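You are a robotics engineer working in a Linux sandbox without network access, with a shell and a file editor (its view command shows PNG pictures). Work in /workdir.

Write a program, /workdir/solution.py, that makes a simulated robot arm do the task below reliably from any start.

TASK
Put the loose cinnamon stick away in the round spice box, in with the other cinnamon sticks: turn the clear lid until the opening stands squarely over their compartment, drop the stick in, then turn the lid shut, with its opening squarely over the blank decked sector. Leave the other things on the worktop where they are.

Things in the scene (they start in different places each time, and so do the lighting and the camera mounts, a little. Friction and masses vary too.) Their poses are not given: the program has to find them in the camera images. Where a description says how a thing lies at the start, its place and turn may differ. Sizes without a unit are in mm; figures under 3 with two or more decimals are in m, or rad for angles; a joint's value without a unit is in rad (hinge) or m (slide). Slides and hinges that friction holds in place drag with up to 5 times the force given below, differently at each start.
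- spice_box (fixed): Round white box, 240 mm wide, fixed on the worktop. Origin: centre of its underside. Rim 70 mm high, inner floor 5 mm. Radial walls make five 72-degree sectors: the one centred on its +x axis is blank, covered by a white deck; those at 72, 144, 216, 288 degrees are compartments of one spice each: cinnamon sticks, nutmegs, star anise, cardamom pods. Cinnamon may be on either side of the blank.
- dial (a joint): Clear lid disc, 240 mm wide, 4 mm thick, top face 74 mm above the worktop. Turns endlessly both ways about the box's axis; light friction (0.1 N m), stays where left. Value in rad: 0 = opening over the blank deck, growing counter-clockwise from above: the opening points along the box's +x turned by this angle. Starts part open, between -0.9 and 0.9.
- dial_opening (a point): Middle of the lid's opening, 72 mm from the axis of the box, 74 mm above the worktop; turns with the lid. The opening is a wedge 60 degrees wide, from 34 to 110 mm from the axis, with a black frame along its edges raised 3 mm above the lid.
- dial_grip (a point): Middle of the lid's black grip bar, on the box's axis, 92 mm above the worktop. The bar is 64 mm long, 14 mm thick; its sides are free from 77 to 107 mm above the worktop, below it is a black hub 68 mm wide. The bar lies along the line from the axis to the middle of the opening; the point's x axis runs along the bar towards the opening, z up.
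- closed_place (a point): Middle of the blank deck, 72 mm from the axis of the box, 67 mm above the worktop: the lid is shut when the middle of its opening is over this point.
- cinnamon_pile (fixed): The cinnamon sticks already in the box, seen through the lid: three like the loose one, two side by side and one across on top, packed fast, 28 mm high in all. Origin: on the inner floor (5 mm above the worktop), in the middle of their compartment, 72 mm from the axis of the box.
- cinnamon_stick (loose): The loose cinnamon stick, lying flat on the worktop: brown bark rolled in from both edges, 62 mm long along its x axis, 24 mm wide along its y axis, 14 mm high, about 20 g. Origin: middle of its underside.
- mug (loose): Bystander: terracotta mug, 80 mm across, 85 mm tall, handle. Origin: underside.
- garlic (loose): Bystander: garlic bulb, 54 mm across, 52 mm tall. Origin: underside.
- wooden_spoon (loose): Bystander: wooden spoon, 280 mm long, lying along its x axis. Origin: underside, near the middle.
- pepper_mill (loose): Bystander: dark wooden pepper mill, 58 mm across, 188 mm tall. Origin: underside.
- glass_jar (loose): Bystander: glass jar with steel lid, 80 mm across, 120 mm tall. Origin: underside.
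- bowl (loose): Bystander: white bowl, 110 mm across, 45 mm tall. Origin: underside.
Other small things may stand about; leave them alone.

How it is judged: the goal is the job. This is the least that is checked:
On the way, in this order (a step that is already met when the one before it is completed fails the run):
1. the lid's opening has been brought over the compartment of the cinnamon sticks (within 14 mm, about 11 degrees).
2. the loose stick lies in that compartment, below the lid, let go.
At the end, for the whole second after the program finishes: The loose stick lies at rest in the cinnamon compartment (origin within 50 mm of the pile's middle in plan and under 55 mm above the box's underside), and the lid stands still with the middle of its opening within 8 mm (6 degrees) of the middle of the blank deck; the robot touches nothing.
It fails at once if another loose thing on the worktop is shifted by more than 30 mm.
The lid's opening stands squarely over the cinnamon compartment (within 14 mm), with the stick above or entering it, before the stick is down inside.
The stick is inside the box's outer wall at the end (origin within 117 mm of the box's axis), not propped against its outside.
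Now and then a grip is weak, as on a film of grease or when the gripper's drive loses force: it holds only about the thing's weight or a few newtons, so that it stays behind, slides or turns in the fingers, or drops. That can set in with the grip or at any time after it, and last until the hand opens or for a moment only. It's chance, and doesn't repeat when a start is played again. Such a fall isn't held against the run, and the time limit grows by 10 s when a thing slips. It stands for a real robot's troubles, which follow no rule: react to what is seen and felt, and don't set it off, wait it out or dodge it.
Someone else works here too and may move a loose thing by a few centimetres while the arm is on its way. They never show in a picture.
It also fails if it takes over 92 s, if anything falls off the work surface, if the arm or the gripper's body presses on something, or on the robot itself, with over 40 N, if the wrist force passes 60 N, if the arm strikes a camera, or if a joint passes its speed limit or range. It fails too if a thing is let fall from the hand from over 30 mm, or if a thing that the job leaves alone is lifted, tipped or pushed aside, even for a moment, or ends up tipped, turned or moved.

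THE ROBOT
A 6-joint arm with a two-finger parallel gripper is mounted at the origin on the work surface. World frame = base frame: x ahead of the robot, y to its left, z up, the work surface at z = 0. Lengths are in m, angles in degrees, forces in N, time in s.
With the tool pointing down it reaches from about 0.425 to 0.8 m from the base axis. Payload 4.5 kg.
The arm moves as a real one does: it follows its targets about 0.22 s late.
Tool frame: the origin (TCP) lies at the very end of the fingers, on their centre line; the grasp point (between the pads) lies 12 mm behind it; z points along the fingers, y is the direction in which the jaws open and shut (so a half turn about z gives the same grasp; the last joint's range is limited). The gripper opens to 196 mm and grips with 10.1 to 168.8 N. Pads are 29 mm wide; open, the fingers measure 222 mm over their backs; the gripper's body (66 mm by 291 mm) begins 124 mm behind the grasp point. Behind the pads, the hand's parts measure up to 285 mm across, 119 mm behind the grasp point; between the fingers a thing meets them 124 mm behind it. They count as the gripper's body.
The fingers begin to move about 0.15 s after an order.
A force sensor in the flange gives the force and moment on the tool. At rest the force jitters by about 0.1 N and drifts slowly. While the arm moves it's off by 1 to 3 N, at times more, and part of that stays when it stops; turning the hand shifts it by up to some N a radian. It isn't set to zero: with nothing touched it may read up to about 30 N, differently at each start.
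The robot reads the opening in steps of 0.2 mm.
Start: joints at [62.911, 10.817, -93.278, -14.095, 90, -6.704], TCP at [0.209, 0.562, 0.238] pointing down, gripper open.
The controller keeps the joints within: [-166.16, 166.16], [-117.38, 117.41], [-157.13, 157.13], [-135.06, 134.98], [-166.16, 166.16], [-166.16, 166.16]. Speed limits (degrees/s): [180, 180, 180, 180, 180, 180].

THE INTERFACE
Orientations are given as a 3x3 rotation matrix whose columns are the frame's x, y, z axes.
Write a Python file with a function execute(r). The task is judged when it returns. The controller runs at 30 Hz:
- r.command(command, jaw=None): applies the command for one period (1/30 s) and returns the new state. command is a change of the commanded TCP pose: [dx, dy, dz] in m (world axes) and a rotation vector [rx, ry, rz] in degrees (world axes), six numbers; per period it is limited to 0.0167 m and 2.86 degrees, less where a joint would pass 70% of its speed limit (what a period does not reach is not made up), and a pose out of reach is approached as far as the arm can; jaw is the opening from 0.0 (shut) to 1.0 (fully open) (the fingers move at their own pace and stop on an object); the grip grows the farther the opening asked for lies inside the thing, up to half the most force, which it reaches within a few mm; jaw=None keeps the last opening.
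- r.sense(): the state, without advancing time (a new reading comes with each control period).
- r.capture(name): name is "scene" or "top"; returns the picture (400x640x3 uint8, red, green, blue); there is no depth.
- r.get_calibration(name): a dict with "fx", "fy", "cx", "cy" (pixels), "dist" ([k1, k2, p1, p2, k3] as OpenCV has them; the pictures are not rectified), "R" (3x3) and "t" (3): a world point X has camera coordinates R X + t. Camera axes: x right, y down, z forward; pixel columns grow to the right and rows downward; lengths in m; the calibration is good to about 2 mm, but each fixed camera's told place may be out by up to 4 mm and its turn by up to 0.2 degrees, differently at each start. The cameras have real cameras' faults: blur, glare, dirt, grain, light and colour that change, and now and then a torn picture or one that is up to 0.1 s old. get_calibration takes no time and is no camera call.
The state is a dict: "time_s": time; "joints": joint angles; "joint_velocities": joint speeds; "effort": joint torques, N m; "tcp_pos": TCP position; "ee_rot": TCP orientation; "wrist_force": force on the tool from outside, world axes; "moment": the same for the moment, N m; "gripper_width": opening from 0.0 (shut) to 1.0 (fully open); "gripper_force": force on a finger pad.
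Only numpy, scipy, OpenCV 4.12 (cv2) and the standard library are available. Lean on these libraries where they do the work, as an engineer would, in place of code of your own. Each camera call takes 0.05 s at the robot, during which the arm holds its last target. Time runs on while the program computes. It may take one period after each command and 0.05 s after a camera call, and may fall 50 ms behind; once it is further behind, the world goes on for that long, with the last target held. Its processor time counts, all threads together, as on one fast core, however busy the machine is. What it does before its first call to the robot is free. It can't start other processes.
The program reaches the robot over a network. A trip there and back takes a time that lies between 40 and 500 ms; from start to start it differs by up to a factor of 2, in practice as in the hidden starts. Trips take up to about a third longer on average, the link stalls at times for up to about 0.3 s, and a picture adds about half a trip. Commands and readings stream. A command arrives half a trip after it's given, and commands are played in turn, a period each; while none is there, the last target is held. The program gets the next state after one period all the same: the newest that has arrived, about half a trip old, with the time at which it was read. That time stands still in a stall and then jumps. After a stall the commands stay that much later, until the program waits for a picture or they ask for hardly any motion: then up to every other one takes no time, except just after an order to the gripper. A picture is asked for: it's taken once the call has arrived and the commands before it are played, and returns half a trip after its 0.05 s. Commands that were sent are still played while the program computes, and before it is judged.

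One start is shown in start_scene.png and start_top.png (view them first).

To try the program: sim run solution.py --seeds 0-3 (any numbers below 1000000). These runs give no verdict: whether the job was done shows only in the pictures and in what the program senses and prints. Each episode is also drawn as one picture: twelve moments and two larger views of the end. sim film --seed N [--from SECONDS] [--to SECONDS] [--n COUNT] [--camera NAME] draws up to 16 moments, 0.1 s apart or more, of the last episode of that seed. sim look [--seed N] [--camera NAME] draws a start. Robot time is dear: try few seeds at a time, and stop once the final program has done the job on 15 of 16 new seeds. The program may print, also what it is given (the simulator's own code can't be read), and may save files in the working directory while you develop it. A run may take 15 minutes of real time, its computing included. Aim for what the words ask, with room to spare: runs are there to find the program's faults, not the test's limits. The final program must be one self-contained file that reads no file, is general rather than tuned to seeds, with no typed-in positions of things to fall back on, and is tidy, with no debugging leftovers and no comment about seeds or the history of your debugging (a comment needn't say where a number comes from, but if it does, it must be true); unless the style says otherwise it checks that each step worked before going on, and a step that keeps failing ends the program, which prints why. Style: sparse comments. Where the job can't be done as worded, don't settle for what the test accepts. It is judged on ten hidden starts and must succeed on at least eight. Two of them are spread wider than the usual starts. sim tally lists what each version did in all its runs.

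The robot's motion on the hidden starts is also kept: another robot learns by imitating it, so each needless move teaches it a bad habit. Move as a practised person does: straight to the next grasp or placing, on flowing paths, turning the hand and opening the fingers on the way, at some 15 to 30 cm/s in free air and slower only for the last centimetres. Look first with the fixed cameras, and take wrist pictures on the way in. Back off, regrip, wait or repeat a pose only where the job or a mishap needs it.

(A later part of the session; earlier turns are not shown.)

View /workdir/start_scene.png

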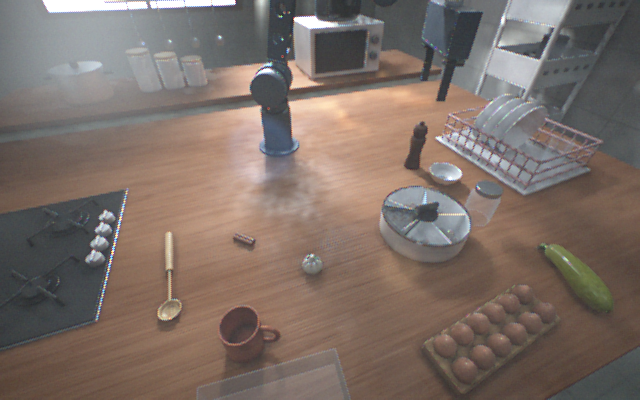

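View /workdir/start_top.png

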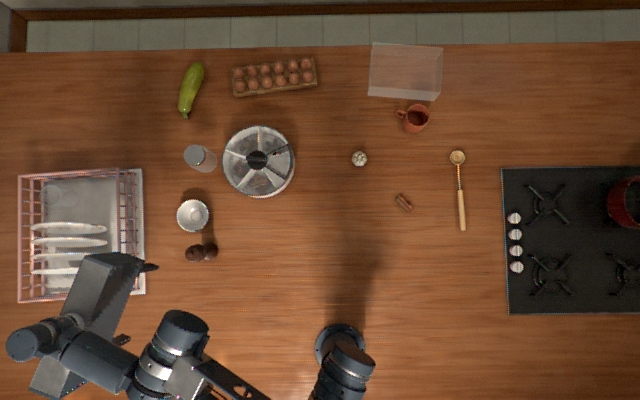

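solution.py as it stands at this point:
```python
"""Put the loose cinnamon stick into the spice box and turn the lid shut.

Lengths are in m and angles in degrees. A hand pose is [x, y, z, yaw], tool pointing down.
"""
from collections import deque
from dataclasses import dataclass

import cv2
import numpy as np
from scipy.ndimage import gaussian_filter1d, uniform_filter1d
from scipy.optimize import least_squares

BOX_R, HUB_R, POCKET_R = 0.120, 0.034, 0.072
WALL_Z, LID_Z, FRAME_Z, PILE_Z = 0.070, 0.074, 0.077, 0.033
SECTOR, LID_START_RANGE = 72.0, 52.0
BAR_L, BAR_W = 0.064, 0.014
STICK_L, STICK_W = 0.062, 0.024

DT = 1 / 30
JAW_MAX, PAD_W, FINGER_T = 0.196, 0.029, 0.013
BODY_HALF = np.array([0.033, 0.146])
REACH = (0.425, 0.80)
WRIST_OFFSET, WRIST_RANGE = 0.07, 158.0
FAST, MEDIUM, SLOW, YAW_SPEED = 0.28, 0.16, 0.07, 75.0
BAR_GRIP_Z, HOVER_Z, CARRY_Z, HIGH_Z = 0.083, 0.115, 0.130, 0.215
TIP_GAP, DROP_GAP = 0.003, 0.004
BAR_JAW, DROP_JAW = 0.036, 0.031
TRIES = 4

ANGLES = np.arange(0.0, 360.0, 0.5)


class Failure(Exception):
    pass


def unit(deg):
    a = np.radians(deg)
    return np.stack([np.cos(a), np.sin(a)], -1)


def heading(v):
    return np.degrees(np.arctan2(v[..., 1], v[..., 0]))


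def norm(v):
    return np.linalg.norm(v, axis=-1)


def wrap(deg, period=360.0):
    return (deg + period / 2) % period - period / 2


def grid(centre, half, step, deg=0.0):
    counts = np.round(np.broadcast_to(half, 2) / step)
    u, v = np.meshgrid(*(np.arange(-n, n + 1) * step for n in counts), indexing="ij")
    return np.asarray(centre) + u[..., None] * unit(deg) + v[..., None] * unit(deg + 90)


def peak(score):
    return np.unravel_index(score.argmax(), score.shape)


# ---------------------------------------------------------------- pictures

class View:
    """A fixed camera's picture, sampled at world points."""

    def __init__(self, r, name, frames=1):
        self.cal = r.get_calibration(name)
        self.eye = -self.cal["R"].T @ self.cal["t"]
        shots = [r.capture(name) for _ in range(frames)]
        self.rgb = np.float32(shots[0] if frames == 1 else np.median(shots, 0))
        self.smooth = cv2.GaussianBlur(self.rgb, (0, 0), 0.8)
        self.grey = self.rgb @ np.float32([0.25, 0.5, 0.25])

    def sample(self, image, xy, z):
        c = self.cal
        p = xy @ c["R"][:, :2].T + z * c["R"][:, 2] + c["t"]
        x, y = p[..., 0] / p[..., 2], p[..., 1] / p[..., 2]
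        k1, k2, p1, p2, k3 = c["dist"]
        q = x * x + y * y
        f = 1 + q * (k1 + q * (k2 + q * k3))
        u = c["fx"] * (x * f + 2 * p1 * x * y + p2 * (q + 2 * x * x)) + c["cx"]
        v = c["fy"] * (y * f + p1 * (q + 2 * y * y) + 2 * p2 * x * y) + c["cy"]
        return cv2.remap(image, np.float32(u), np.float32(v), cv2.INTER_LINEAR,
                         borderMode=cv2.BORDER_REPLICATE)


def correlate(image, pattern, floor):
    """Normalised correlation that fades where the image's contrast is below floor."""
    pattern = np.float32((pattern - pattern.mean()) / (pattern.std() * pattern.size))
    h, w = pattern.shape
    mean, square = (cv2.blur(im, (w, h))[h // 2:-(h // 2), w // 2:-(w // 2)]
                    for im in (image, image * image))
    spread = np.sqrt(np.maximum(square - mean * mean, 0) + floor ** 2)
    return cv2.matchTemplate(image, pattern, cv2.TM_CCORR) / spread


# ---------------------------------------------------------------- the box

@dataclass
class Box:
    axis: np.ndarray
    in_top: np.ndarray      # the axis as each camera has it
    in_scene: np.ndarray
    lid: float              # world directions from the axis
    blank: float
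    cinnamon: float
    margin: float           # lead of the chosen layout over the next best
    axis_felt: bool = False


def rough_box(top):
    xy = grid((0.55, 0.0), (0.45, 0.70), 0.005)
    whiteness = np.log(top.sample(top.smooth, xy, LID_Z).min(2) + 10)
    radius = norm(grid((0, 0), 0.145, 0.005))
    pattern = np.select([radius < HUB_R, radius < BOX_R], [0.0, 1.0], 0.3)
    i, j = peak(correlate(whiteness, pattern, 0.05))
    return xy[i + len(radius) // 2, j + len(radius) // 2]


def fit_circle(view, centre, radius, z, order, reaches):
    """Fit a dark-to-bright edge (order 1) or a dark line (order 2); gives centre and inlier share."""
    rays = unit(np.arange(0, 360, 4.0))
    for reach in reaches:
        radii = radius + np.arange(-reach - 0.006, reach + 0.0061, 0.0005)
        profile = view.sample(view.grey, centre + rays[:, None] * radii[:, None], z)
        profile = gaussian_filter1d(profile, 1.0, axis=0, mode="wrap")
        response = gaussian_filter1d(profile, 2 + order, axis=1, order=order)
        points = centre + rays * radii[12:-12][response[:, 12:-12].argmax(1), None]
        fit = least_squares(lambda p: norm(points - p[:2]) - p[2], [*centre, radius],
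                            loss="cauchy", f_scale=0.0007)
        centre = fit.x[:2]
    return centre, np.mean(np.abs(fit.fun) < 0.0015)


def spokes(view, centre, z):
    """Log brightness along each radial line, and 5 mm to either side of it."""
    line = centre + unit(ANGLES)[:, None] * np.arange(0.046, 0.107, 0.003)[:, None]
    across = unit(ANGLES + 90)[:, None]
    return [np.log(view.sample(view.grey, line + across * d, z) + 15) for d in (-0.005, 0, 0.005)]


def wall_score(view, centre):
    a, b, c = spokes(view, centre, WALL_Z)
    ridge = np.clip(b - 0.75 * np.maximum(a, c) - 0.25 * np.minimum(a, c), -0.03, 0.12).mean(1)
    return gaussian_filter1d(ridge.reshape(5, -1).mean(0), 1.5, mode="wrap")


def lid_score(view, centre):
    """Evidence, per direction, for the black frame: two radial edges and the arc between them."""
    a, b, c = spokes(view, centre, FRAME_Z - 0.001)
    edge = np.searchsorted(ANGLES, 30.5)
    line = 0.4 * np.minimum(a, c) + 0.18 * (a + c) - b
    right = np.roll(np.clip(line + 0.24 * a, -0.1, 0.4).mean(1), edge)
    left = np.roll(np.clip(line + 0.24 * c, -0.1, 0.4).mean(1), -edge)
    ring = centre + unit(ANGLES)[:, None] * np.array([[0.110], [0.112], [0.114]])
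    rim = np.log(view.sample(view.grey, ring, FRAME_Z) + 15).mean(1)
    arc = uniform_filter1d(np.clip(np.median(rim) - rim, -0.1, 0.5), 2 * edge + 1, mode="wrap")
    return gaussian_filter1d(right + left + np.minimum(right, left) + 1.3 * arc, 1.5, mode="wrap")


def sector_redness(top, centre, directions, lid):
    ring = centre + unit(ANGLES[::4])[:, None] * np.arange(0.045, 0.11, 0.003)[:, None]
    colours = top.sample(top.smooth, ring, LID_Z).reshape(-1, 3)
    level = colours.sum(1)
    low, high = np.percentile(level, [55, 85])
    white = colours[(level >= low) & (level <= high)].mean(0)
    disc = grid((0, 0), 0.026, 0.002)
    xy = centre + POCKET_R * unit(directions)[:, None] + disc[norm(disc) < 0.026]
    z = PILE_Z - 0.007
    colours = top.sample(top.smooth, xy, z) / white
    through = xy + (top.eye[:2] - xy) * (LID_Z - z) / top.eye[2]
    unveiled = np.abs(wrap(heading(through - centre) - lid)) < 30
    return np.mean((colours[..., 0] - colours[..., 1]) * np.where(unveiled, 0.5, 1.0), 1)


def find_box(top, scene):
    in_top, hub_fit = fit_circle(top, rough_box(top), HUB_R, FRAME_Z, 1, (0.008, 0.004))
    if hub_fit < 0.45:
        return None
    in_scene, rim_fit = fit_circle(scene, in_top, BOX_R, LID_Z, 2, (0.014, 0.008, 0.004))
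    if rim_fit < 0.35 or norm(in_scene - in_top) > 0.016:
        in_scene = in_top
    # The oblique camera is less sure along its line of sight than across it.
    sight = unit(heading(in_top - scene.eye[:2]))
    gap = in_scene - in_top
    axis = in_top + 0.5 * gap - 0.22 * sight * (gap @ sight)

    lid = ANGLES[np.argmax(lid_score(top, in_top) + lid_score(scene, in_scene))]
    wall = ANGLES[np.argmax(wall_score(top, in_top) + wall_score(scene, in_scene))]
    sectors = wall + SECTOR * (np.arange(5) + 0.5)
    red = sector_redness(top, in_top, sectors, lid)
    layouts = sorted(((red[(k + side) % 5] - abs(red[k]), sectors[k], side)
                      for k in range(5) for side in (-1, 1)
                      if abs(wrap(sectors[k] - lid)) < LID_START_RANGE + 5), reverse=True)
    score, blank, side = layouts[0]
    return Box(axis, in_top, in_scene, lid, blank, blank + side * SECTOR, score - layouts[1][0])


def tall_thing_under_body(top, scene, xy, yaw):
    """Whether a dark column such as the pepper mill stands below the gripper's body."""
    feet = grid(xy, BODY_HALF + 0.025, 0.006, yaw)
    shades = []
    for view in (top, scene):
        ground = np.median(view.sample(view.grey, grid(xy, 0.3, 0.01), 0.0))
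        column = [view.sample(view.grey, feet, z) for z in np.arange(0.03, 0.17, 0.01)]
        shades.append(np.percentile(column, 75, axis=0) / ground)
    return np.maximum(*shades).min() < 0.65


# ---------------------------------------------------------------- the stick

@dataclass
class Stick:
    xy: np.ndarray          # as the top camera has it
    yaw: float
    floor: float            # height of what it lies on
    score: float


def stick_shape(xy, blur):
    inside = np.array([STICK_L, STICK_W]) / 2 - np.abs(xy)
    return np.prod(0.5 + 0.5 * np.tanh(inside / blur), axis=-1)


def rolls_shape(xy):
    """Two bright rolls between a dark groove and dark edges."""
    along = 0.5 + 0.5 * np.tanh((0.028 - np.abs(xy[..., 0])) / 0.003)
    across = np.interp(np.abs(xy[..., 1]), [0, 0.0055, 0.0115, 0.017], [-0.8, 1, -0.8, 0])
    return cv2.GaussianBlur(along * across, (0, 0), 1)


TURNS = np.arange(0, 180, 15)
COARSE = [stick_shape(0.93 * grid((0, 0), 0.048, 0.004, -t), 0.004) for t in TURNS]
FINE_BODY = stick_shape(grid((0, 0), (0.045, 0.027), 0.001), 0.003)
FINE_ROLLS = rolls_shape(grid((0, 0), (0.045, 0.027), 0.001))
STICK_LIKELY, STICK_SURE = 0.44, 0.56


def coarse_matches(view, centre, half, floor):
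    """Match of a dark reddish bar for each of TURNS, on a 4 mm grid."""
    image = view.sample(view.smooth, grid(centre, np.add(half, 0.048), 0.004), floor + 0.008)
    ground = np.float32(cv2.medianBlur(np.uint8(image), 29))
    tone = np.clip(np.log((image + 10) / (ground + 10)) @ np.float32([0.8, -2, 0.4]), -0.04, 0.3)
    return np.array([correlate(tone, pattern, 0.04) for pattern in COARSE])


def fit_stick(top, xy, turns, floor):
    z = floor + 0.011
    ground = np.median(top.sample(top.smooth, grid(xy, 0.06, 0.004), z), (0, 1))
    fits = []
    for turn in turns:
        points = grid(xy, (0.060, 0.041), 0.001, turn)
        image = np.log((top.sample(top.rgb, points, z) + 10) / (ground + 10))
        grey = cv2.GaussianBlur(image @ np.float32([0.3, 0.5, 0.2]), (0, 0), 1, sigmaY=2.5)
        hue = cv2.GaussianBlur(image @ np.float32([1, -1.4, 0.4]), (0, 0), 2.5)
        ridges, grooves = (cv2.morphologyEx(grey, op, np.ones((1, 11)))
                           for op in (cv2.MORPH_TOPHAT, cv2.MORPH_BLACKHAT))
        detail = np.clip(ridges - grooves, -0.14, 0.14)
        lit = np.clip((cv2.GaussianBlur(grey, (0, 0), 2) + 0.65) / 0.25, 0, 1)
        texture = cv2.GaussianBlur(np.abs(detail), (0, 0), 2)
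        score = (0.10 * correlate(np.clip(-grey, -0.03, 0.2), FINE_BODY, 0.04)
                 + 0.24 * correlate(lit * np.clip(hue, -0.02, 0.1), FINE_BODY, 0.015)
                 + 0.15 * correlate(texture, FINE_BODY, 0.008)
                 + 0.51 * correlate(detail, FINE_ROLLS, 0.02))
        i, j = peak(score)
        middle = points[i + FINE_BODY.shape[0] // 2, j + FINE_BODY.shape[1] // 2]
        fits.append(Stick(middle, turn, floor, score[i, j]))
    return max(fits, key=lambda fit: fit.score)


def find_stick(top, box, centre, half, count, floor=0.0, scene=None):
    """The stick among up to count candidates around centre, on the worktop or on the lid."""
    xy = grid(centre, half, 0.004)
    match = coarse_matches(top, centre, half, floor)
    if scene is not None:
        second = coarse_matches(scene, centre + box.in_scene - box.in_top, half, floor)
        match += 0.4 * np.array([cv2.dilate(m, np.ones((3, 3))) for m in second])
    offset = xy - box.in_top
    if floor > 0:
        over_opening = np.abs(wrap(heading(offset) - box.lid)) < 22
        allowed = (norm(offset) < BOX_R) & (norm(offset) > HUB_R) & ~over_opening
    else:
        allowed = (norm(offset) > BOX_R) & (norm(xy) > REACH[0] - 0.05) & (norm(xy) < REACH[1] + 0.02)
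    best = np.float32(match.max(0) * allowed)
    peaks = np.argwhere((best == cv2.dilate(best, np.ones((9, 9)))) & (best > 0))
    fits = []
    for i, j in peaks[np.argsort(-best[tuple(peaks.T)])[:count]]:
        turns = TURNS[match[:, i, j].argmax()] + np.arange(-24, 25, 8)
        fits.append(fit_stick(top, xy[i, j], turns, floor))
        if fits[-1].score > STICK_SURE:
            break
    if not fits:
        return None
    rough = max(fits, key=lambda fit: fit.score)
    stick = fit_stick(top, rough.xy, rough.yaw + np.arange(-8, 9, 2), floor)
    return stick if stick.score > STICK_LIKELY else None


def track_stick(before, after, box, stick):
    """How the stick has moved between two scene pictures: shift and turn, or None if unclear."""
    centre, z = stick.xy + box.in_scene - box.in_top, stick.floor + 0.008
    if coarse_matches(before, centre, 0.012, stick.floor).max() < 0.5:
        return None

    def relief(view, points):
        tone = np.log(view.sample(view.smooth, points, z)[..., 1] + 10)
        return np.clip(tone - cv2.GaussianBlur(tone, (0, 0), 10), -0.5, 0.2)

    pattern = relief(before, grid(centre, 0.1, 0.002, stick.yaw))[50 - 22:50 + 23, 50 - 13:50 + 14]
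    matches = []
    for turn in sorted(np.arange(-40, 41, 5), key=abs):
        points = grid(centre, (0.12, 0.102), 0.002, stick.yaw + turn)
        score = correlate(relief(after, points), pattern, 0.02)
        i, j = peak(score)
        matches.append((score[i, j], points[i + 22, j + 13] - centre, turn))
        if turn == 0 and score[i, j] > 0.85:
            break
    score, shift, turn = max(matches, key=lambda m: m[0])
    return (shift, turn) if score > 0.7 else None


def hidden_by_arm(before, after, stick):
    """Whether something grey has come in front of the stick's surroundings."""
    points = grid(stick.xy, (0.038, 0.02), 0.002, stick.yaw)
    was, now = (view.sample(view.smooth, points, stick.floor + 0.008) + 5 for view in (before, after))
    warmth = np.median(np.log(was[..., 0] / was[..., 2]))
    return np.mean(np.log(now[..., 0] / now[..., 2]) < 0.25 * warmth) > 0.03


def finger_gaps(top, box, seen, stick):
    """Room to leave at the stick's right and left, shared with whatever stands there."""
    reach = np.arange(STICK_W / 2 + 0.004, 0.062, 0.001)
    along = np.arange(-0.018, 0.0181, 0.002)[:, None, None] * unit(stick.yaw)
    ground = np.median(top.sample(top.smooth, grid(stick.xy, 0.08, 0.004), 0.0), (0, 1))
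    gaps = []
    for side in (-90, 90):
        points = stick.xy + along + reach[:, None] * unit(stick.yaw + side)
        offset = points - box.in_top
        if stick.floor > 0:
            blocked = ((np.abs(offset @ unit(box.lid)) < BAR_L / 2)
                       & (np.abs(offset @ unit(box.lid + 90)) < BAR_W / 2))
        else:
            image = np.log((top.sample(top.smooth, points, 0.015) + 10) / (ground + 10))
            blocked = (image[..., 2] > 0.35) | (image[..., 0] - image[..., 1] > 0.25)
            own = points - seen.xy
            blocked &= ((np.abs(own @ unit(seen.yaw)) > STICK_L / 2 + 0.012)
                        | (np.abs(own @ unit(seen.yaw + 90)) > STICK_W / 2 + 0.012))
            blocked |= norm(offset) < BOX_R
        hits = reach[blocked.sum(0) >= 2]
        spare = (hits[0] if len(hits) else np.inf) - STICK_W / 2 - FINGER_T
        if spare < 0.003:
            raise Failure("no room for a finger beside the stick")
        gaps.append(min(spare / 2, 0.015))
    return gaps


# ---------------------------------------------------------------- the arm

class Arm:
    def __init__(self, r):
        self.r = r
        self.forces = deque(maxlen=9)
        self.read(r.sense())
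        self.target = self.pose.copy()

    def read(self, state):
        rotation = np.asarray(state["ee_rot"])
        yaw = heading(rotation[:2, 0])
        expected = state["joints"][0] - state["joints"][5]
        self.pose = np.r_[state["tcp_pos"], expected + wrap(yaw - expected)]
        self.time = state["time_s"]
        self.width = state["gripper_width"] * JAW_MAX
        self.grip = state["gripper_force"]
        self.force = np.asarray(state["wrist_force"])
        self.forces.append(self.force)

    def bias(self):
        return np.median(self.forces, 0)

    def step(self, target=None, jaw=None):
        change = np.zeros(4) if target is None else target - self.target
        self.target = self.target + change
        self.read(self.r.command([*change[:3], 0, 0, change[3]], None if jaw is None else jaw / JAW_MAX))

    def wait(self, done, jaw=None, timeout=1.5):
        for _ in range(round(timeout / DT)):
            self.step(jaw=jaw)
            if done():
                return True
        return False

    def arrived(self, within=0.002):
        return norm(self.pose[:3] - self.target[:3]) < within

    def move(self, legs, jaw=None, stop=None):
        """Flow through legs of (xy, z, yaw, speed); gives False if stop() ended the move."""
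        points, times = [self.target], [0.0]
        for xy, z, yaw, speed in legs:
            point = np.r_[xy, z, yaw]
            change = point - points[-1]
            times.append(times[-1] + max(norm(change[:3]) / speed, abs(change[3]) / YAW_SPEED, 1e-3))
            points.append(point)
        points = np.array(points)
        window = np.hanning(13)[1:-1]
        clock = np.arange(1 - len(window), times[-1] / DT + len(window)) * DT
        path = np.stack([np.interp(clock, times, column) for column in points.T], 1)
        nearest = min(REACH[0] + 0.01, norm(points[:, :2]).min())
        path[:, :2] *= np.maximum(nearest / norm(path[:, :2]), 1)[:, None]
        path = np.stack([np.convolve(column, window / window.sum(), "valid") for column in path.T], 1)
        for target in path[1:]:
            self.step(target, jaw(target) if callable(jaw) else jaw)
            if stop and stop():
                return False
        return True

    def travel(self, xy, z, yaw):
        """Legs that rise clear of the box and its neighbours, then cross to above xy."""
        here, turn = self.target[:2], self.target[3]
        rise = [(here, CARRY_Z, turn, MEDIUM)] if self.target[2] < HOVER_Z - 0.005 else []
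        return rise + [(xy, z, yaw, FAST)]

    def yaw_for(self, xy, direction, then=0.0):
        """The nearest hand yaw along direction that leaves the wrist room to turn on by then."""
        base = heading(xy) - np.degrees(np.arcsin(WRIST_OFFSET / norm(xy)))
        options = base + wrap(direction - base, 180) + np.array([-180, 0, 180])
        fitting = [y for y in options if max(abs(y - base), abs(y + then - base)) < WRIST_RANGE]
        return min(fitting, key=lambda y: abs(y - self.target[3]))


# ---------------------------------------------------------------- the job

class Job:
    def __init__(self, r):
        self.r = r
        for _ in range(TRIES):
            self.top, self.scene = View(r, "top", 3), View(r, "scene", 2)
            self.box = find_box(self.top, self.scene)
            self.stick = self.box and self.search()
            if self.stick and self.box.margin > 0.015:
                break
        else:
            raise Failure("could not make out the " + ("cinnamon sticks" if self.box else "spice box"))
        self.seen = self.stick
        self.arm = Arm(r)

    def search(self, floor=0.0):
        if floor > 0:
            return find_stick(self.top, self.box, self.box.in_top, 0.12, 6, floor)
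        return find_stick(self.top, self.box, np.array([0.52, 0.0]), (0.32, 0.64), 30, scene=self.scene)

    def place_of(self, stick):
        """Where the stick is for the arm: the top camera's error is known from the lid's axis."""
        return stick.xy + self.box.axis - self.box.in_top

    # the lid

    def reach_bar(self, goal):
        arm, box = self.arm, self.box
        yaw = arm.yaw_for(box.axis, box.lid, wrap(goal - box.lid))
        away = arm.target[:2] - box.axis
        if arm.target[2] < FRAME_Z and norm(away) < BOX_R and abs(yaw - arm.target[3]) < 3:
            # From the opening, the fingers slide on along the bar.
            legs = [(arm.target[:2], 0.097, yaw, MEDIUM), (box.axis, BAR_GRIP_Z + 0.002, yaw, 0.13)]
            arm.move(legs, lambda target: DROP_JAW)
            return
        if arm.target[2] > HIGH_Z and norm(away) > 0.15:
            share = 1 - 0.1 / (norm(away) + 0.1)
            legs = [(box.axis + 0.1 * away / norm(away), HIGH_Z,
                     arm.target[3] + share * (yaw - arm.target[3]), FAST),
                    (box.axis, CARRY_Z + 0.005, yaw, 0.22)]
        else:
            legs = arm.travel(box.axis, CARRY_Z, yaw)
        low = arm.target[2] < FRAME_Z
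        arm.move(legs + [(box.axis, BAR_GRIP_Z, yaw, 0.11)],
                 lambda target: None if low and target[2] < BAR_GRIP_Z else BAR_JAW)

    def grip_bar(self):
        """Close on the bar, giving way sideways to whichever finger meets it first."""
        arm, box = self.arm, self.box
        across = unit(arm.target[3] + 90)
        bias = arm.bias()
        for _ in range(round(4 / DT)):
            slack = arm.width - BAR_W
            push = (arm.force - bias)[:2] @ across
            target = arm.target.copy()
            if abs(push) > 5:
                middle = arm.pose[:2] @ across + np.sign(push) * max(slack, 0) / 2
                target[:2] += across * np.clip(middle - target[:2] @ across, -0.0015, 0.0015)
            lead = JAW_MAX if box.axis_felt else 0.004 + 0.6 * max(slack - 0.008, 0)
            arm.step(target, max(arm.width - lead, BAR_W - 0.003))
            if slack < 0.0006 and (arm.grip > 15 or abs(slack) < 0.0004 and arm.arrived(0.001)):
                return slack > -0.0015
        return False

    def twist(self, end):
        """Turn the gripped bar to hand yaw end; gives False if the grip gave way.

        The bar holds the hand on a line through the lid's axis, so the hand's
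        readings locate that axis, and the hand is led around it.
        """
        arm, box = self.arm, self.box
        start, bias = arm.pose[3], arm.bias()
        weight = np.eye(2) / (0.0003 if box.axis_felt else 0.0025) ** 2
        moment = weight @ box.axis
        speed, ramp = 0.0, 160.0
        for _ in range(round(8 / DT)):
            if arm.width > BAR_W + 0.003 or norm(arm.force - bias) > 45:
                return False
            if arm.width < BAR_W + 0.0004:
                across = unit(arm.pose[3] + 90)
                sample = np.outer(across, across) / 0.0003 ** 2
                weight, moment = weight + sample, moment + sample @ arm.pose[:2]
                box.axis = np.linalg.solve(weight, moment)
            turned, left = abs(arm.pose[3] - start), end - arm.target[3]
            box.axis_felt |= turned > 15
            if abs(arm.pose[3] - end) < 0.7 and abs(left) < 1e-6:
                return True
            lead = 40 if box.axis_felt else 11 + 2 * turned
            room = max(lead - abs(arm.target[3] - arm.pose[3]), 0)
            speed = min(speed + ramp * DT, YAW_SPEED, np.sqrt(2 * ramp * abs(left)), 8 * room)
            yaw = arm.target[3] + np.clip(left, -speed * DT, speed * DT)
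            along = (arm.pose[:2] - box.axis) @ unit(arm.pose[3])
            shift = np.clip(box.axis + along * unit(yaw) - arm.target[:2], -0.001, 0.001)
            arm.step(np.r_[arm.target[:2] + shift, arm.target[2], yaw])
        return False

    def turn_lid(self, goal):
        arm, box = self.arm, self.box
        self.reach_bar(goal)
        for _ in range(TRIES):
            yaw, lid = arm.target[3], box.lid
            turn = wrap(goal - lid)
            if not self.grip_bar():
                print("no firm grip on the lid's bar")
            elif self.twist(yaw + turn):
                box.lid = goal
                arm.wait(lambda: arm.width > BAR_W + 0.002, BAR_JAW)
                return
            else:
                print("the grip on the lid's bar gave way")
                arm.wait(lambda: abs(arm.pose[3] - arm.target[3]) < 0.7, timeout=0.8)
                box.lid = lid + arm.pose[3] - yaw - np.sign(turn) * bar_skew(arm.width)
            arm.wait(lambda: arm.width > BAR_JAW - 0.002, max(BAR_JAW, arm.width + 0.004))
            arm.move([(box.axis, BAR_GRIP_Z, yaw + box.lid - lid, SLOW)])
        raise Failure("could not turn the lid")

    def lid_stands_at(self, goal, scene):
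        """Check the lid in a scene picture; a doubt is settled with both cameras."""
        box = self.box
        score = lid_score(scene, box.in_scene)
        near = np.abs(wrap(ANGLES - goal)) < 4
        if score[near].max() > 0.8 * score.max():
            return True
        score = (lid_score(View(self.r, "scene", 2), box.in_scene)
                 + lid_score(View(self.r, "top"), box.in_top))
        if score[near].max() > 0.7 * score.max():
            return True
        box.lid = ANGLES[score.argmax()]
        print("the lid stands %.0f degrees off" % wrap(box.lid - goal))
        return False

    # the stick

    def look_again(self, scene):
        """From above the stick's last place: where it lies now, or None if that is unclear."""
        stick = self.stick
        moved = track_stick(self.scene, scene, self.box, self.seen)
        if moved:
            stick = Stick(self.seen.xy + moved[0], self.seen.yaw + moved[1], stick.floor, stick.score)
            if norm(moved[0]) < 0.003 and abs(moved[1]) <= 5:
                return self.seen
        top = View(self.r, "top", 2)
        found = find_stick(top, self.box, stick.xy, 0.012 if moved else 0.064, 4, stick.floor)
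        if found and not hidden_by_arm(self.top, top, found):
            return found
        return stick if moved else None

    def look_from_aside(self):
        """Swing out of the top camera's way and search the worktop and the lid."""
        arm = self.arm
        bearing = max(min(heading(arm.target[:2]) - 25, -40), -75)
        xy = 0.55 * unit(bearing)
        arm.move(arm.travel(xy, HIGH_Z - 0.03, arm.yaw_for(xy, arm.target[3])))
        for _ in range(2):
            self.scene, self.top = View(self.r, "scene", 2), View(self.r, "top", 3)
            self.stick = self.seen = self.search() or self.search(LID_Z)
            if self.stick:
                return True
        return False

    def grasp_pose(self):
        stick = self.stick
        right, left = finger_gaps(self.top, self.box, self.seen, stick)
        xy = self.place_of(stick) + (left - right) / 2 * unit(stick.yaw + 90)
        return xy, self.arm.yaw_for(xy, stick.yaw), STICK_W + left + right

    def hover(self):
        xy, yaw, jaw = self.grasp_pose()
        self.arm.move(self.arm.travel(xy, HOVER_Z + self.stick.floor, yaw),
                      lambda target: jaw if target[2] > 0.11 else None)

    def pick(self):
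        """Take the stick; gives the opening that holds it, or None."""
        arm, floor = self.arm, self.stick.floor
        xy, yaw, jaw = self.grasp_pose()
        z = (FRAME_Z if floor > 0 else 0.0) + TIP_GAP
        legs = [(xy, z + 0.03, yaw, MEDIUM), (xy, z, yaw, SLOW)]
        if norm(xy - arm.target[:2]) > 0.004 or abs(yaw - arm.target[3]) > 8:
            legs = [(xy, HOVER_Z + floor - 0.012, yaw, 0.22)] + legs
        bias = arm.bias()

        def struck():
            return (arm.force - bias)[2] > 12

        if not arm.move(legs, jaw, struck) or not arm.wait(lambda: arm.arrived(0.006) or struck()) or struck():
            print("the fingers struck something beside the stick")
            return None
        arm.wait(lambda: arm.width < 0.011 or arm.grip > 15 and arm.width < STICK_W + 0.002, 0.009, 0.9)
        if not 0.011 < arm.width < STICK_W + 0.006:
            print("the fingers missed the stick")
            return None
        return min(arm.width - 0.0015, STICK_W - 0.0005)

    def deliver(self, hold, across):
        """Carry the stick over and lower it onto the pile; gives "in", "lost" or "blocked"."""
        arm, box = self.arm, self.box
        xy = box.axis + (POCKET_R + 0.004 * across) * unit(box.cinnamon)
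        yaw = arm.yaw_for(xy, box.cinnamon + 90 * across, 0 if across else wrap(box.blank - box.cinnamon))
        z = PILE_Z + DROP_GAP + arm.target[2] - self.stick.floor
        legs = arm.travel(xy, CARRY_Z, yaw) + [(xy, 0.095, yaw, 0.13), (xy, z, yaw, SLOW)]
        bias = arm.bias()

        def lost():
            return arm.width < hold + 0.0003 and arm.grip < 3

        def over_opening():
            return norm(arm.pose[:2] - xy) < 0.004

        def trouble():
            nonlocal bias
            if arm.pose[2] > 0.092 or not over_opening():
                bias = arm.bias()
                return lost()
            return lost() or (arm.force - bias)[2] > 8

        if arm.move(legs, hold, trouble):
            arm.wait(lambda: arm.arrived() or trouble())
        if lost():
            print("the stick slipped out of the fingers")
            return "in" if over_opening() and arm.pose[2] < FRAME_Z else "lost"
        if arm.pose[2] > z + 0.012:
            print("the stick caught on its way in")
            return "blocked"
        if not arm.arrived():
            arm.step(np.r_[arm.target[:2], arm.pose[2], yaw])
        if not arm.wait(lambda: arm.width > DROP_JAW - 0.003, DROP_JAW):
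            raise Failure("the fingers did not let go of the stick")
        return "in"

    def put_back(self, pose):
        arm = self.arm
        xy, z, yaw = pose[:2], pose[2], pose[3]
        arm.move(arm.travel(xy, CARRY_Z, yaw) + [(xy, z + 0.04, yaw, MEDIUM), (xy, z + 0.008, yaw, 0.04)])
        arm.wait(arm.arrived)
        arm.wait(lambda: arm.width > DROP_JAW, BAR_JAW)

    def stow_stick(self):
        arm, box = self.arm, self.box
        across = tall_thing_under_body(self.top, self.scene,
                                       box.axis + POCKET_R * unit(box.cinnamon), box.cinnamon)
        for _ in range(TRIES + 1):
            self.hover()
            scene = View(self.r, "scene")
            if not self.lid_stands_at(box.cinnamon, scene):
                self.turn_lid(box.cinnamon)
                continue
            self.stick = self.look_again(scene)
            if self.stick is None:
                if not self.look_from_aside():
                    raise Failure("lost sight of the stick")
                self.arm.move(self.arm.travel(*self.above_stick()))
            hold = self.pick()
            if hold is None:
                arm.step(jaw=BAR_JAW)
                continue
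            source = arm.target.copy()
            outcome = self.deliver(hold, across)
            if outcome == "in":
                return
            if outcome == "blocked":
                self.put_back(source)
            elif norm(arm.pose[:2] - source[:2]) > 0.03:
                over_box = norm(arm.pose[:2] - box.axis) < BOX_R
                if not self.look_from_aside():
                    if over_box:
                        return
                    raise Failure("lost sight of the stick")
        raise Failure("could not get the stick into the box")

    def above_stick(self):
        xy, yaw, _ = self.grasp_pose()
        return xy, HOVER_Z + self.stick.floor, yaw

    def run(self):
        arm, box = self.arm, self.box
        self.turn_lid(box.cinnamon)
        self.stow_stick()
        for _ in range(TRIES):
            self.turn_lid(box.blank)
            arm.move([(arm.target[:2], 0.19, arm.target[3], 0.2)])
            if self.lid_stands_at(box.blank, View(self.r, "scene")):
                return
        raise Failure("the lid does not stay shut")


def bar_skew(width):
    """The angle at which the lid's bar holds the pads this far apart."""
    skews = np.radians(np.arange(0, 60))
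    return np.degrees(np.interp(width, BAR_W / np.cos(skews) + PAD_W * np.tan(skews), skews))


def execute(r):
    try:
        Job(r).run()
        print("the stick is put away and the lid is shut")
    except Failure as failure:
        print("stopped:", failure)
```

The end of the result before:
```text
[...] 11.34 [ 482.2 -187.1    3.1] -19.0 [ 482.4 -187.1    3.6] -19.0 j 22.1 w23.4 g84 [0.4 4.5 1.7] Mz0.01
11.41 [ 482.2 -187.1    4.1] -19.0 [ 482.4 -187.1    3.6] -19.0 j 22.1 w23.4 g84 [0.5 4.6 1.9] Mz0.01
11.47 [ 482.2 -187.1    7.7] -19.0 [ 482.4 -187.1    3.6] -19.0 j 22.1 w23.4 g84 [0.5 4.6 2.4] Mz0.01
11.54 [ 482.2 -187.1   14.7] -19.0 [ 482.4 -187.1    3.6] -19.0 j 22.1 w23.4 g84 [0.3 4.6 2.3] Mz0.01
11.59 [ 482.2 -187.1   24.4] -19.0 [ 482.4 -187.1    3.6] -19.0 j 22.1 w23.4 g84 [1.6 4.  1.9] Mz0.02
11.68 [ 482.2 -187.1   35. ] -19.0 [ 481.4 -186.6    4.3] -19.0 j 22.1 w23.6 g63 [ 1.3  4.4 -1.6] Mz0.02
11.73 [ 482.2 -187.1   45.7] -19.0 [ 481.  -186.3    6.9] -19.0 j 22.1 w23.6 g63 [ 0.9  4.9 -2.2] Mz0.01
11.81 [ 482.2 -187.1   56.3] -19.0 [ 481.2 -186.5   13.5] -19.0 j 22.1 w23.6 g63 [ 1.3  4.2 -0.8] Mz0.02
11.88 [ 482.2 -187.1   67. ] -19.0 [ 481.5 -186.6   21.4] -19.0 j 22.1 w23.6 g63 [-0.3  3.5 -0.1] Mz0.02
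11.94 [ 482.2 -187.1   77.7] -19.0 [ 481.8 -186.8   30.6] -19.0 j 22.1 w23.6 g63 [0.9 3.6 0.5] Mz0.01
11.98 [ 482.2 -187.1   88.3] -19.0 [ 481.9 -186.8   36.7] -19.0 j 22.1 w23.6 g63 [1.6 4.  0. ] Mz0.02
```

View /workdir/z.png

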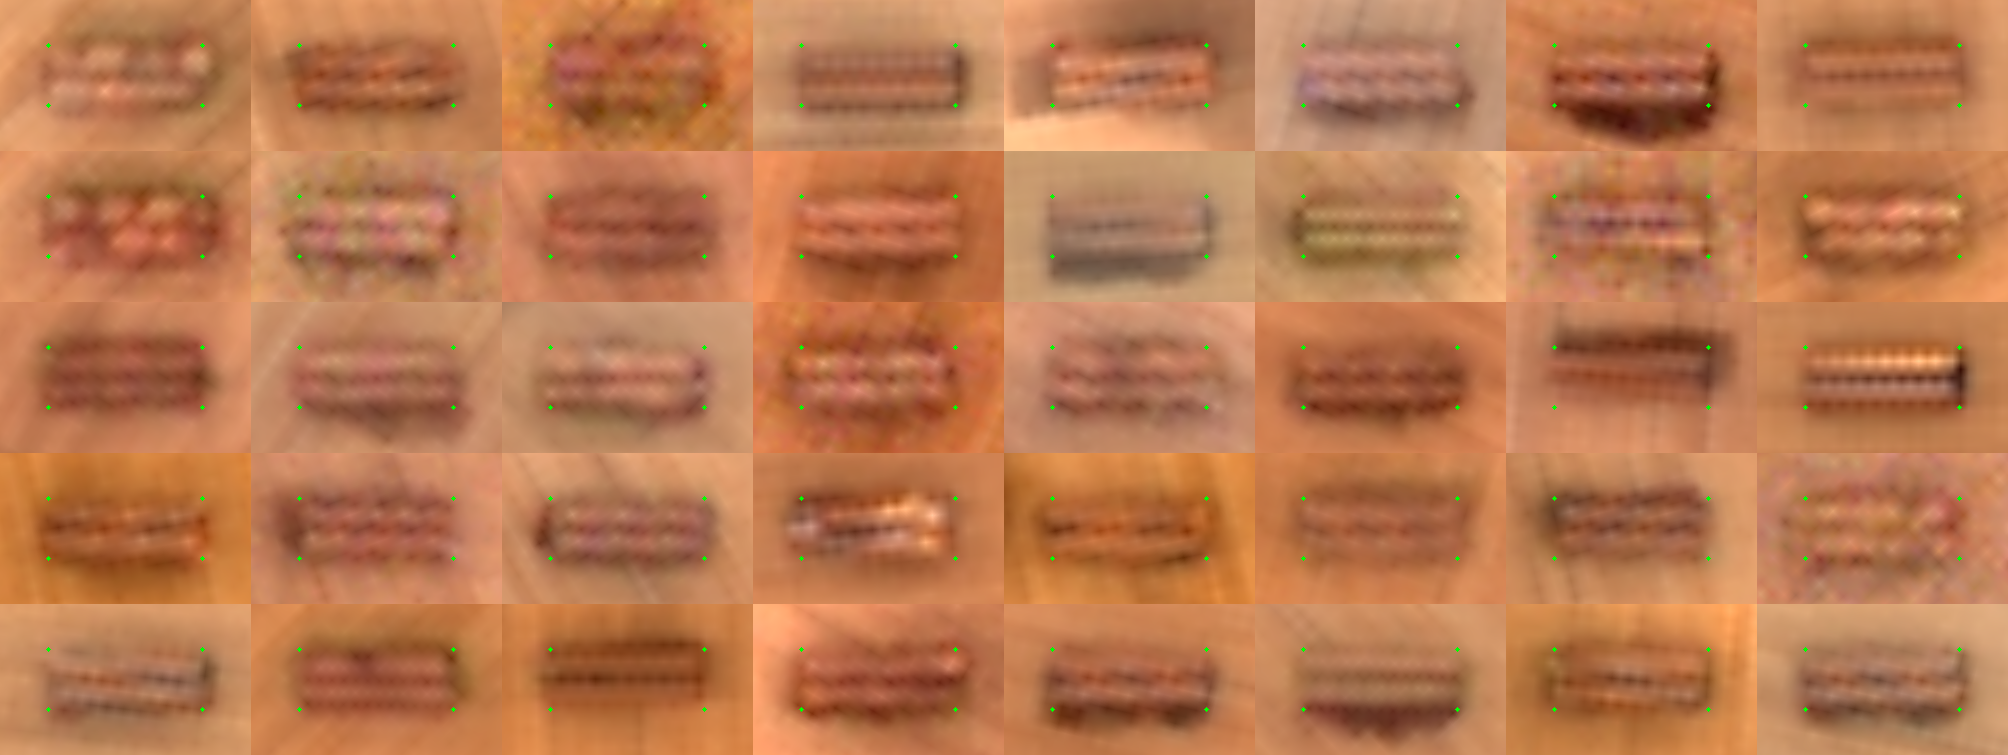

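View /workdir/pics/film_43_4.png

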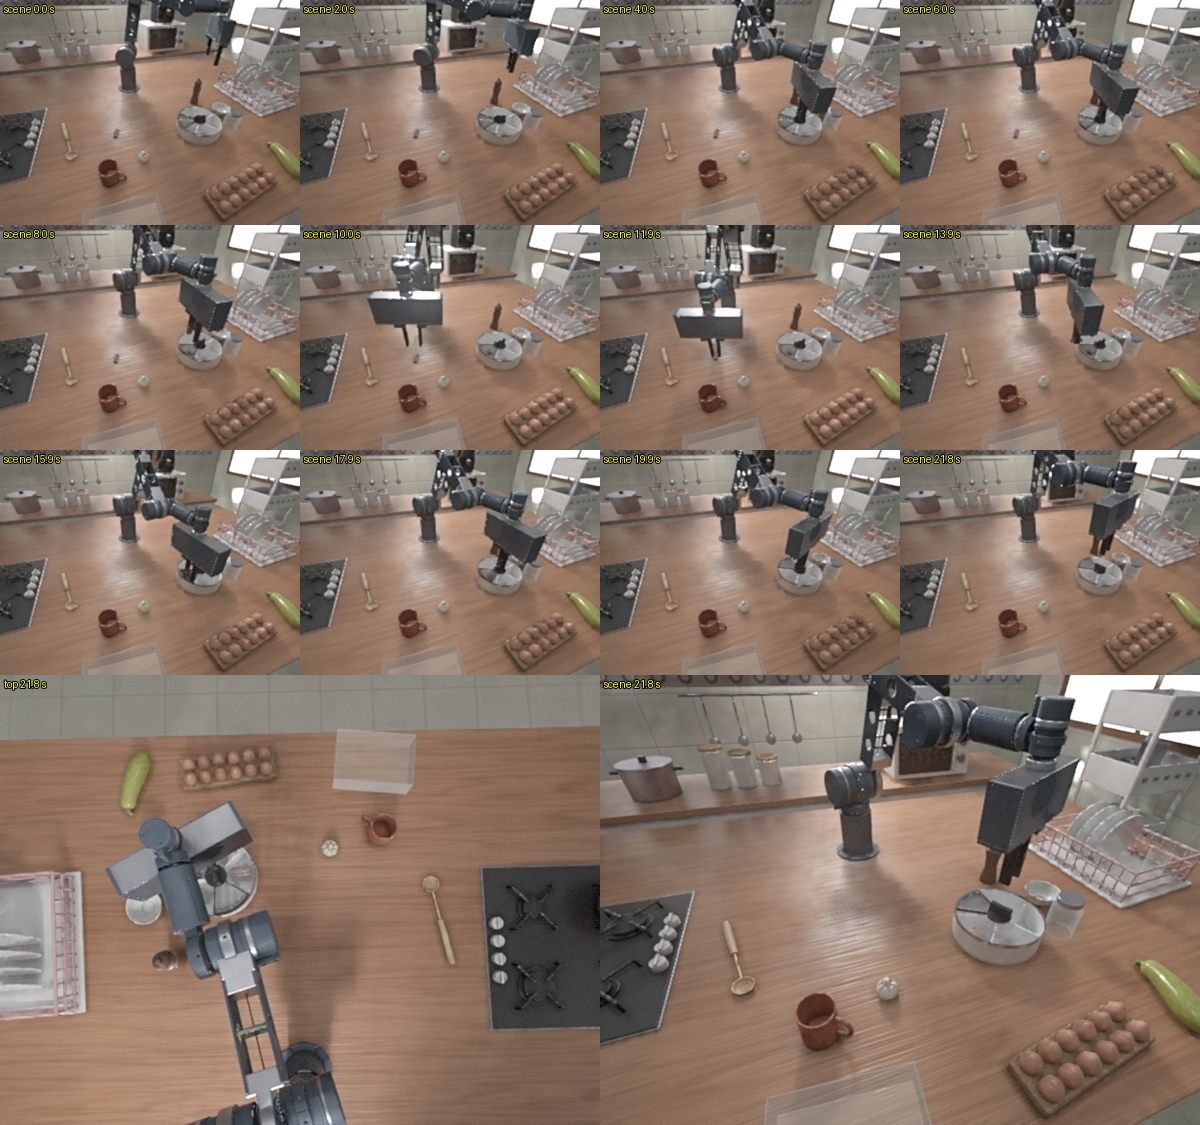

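```bash
cd /workdir; python3 - <<'E'
s=open('solution.py').read()
def rep(a,b):
    global s
    assert s.count(a)==1,a
    s=s.replace(a,b)
rep('0.44, 0.56','0.44, 0.50')
rep('''            blocked = (image[..., 2] > 0.35) | (image[..., 0] - image[..., 1] > 0.25)
''','''            redder = image[..., 0] - image[..., 1]
            blocked = (redder > 0.25) | (redder < -0.12) & (image[..., 1] > 0.2)
''')
rep('''    def move(self, legs''','''    def recoil(self):
        while self.target[2] < self.pose[2] - 1e-4:
            self.step(self.target + [0, 0, min(self.pose[2] - self.target[2], 0.016), 0])

    def move(self, legs''')
a=s.index('    def grip_bar');b=s.index('    def lid_stands_at')
s=s[:a]+'''    def grip_bar(self, bias):
        """Close on the bar, giving way sideways to whichever finger meets it first."""
        arm, box = self.arm, self.box
        across = unit(arm.target[3] + 90)
        jaw = arm.width
        for _ in range(round(4 / DT)):
            slack = arm.width - BAR_W
            push = (arm.force - bias)[:2] @ across
            target = arm.target.copy()
            if abs(push) > 4:
                middle = arm.pose[:2] @ across + np.sign(push) * max(slack, 0) / 2
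                target[:2] += across * np.clip(middle - target[:2] @ across, -0.002, 0.002)
            if box.axis_felt:
                jaw = BAR_W - 0.003
            elif abs(push) < 12 or slack < 0.002:
                jaw = max(arm.width - 0.004 - 0.6 * max(slack - 0.009, 0), BAR_W - 0.003)
            arm.step(target, jaw)
            if arm.width < BAR_W + 0.0006 and arm.grip > 15:
                return True
            if arm.width < BAR_W - 0.002:
                break
        return False

    def twist(self, end, bias):
        """Turn the gripped bar to hand yaw end; gives False if the grip gave way.

        The bar holds the hand on a line through the lid's axis, so the hand's
        readings locate that axis, and the hand is led around it.
        """
        arm, box = self.arm, self.box
        start, height = arm.pose[3], arm.target[2]
        weight = np.eye(2) / (0.0003 if box.axis_felt else 0.0025) ** 2
        moment = weight @ box.axis
        speed, ramp, relief = 0.0, 160.0, np.zeros(3)
        for _ in range(round(8 / DT)):
            load = arm.force - bias
            if arm.width > BAR_W + 0.003 or norm(load) > 48:
                return False
            if arm.width < BAR_W + 0.0004:
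                across = unit(arm.pose[3] + 90)
                sample = np.outer(across, across) / 0.0003 ** 2
                weight, moment = weight + sample, moment + sample @ arm.pose[:2]
                box.axis = np.linalg.solve(weight, moment)
            relief = np.clip(relief + 3e-5 * DT * load, -0.001, 0.001)
            turned, left = abs(arm.pose[3] - start), end - arm.target[3]
            box.axis_felt |= turned > 15
            if abs(arm.pose[3] - end) < 1.0 and abs(left) < 1e-6:
                return True
            lead = 40 if box.axis_felt else 14 + 2 * turned
            room = max(lead - abs(arm.target[3] - arm.pose[3]), 0)
            speed = min(speed + ramp * DT, YAW_SPEED, np.sqrt(2 * ramp * abs(left)), 8 * room)
            yaw = arm.target[3] + np.clip(left, -speed * DT, speed * DT)
            along = (arm.pose[:2] - box.axis) @ unit(arm.pose[3])
            place = np.r_[box.axis + along * unit(yaw), height] + relief
            arm.step(np.r_[arm.target[:3] + np.clip(place - arm.target[:3], -0.001, 0.001), yaw])
        return False

    def turn_lid(self, goal):
        arm, box = self.arm, self.box
        self.reach_bar(goal)
        for _ in range(TRIES):
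            yaw, lid, bias = arm.target[3], box.lid, arm.bias()
            turn = wrap(goal - lid)
            if not self.grip_bar(bias):
                print("no firm grip on the lid's bar")
            elif self.twist(yaw + turn, bias):
                box.lid = goal
                arm.wait(lambda: arm.width > BAR_W + 0.002, BAR_JAW)
                return
            else:
                print("the grip on the lid's bar gave way")
                arm.wait(lambda: abs(arm.pose[3] - arm.target[3]) < 0.7, timeout=0.8)
                box.lid = lid + arm.pose[3] - yaw - np.sign(turn) * bar_skew(arm.width)
            wide = max(BAR_JAW, arm.width + 0.006)
            arm.wait(lambda: arm.width > wide - 0.002, wide)
            arm.move([(box.axis, BAR_GRIP_Z, yaw + box.lid - lid, SLOW)])
            arm.wait(lambda: abs(arm.pose[3] - arm.target[3]) < 2)
        raise Failure("could not turn the lid")

'''+s[b:]
rep("z = (FRAME_Z if floor > 0 else 0.0) + TIP_GAP","z = FRAME_Z + 0.001 if floor > 0 else TIP_GAP")
rep('''        if not arm.move(legs, jaw, struck) or not arm.wait(lambda: arm.arrived(0.006) or struck()) or struck():
''','''        if arm.move(legs, jaw, struck):
            arm.wait(lambda: arm.arrived(0.008) or struck())
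        if struck():
            arm.recoil()
''')
rep('''            print("the fingers missed the stick")
''','''            print("the fingers missed the stick")
            arm.wait(lambda: arm.width > jaw - 0.01, jaw)
''')
rep('''        if arm.pose[2] > z + 0.012:
            print("the stick caught on its way in")
            return "blocked"
        if not arm.arrived():
            arm.step(np.r_[arm.target[:2], arm.pose[2], yaw])
''','''        if trouble():
            height = arm.pose[2]
            arm.recoil()
            if height > z + 0.012:
                print("the stick caught on its way in")
                return "blocked"
''')
rep("arm.wait(lambda: arm.arrived() or trouble())","arm.wait(lambda: arm.arrived(0.005) or trouble())")
a=s.index('        for _ in range(TRIES + 1)');b=s.index('    def run(self)')
s=s[:a]+'''        just_seen = False
        for _ in range(TRIES + 1):
            self.hover()
            if not just_seen:
                scene = View(self.r, "scene")
                if not self.lid_stands_at(box.cinnamon, scene):
                    self.turn_lid(box.cinnamon)
                    continue
                self.stick = self.look_again(scene)
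                if self.stick is None:
                    if not self.look_from_aside():
                        raise Failure("lost sight of the stick")
                    self.hover()
            just_seen = False
            hold = self.pick()
            if hold is None:
                continue
            source = arm.target.copy()
            outcome = self.deliver(hold, across)
            if outcome == "in":
                return
            if outcome == "blocked":
                self.put_back(source)
            elif norm(arm.pose[:2] - source[:2]) > 0.03:
                near_opening = norm(arm.pose[:2] - box.axis - POCKET_R * unit(box.cinnamon)) < 0.09
                just_seen = self.look_from_aside()
                if not just_seen:
                    if not near_opening:
                        raise Failure("lost sight of the stick")
                    print("it is neither on the worktop nor on the lid: taken to be in the box")
                    return
        raise Failure("could not get the stick into the box")

'''+s[b:]
open('solution.py','w').write(s)
E
OMP_NUM_THREADS=1 python3 ev.py | grep -v '\[15. 15.\]'
cat solution.py tail.py > dev.py; sim run dev.py --seeds 4-11 | grep -v drawn
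```

```text
15 0.16 [ 0.58 -0.1 ] 0.66 [ 9.5 15. ] (array([0., 0.]), np.int64(0))
28 0.18 [ 0.62 -0.2 ] 0.71 [ 8.5 15. ] None
seed 4: ran (21.73 s, 0.12 s of it while the program computed)
  peaks (forces smoothed over 0.04 s; joint_speed as a share of its limit): {'wrist_N': 28.9, 'joint_speed': 0.41}
  printed:
      5.5 grip_bar -> True F17 w14.5
      6.9 twist -> True F10 w13.7 axis-top [2.3 0.7] scene-top [-4.   3.3]
      9.4 look_again -> stick d=[0. 0.] dyaw=0 sc=0.72 F0 w54.0
     11.4 pick -> 0.02187636641221374 F6 w23.4
     15.6 deliver -> in F6 w28.9
     17.3 grip_bar -> True F4 w13.7
     19.1 twist -> True F29 w13.7 axis-top [2.4 0.9] scene-top [-4.   3.3]
    the stick is put away and the lid is shut
    log 2
seed 5: ran (21.77 s, 0.12 s of it while the program computed)
  peaks (forces smoothed over 0.04 s; joint_speed as a share of its limit): {'wrist_N': 30.22, 'joint_speed': 0.41}
  printed:
      5.5 grip_bar -> True F31 w14.1
      7.1 twist -> True F32 w13.7 axis-top [0.7 1.8] scene-top [ 2.  -0.4]
      9.6 look_again -> stick d=[0. 0.] dyaw=0 sc=0.77 F0 w54.0
     11.7 pick -> 0.02187636641221374 F3 w23.4
     15.7 deliver -> in F4 w28.0
     17.4 grip_bar -> True F9 w13.7
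     19.1 twist -> True F13 w13.7 axis-top [0.6 1.6] scene-top [ 2.  -0.4]
    the stick is put away and the lid is shut
    log 5
seed 6: ran (22.28 s, 0.11 s of it while the program computed)
  peaks (forces smoothed over 0.04 s; joint_speed as a share of its limit): {'wrist_N': 29.86, 'joint_speed': 0.41}
  printed:
      5.6 grip_bar -> True F26 w14.3
      7.0 twist -> True F31 w13.7 axis-top [0.9 0.2] scene-top [-0.7 -1.1]
      9.6 look_again -> stick d=[0. 0.] dyaw=0 sc=0.65 F0 w54.0
     11.6 pick -> 0.02187636641221374 F4 w23.4
     15.9 deliver -> in F5 w28.6
     17.6 grip_bar -> True F9 w13.7
     19.4 twist -> True F9 w13.7 axis-top [0.9 0.4] scene-top [-0.7 -1.1]
    the stick is put away and the lid is shut
    log 4
seed 7: ran (23.52 s, 0.14 s of it while the program computed)
  peaks (forces smoothed over 0.04 s; joint_speed as a share of its limit): {'wrist_N': 8.64, 'joint_speed': 0.42}
  printed:
      5.2 grip_bar -> True F2 w13.9
      7.5 twist -> True F5 w13.7 axis-top [2.6 1.9] scene-top [4.1 1.7]
     10.5 look_again -> stick d=[0. 0.] dyaw=0 sc=0.77 F0 w54.0
     12.8 pick -> 0.02187636641221374 F4 w23.4
     17.4 deliver -> in F6 w29.5
     19.1 grip_bar -> True F10 w13.7
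     20.8 twist -> True F13 w13.7 axis-top [2.5 1.9] scene-top [4.1 1.7]
    the stick is put away and the lid is shut
    log 3
seed 8: ran (25.3 s, 0.13 s of it while the program computed)
  peaks (forces smoothed over 0.04 s; joint_speed as a share of its limit): {'wrist_N': 24.15, 'joint_speed': 0.41}; upsets: ['cinnamon_stick was moved 16 mm at 11.6 s']
  printed:
      6.5 grip_bar -> True F19 w13.9
      9.2 twist -> True F30 w13.7 axis-top [1.3 2.4] scene-top [5.6 0.5]
     11.9 look_again -> stick d=[12.9 18.7] dyaw=-1 sc=0.59 F0 w54.0
     14.5 pick -> 0.02206189312977099 F5 w23.6
     18.9 deliver -> in F9 w28.0
     20.8 grip_bar -> True F18 w13.7
     22.6 twist -> True F20 w13.7 axis-top [1.3 2.5] scene-top [5.6 0.5]
    the stick is put away and the lid is shut
    log 7
seed 9: ran (22.99 s, 0.12 s of it while the program computed)
  peaks (forces smoothed over 0.04 s; joint_speed as a share of its limit): {'wrist_N': 32.73, 'joint_speed': 0.42}; upsets: ['cinnamon_stick was moved 22 mm at 9.6 s']
  printed:
      5.4 grip_bar -> True F25 w13.7
      7.5 twist -> True F35 w13.7 axis-top [-2.9 -2.9] scene-top [-4.8 -1.5]
     10.0 look_again -> stick d=[-19.5 -11. ] dyaw=0 sc=0.62 F0 w54.0
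     12.3 pick -> 0.02187636641221374 F2 w23.4
     16.8 deliver -> in F3 w28.6
     18.5 grip_bar -> True F13 w13.9
     20.2 twist -> True F19 w13.7 axis-top [-2.8 -2.8] scene-top [-4.8 -1.5]
    the stick is put away and the lid is shut
    log 8
seed 10: ran (22.79 s, 0.11 s of it while the program computed)
  peaks (forces smoothed over 0.04 s; joint_speed as a share of its limit): {'wrist_N': 37.26, 'joint_speed': 0.41}
  printed:
      6.2 grip_bar -> True F29 w13.9
      7.9 twist -> True F38 w13.7 axis-top [ 3.7 -1. ] scene-top [5.9 0.8]
     11.0 look_again -> stick d=[0. 0.] dyaw=0 sc=0.73 F0 w54.0
     13.1 pick -> 0.02187636641221374 F4 w23.4
     16.6 deliver -> in F6 w28.6
     18.3 grip_bar -> True F5 w13.7
     20.0 twist -> True F7 w13.7 axis-top [ 3.6 -1.2] scene-top [5.9 0.8]
    the stick is put away and the lid is shut
    log 6
seed 11: ran (24.91 s, 0.11 s of it while the program computed)
  peaks (forces smoothed over 0.04 s; joint_speed as a share of its limit): {'wrist_N': 29.34, 'joint_speed': 0.41}
  printed:
      6.3 grip_bar -> True F18 w13.9
      9.0 twist -> True F31 w13.7 axis-top [ 5.2 -0.4] scene-top [ 5.1 -5. ]
     11.8 look_again -> stick d=[0. 0.] dyaw=0 sc=0.58 F0 w54.0
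     14.0 pick -> 0.02206189312977099 F3 w23.6
     18.4 deliver -> in F3 w28.9
     20.2 grip_bar -> True F3 w13.7
     22.0 twist -> True F30 w13.7 axis-top [ 5.3 -0.5] scene-top [ 5.1 -5. ]
    the stick is put away and the lid is shut
    log 9
8 run
```

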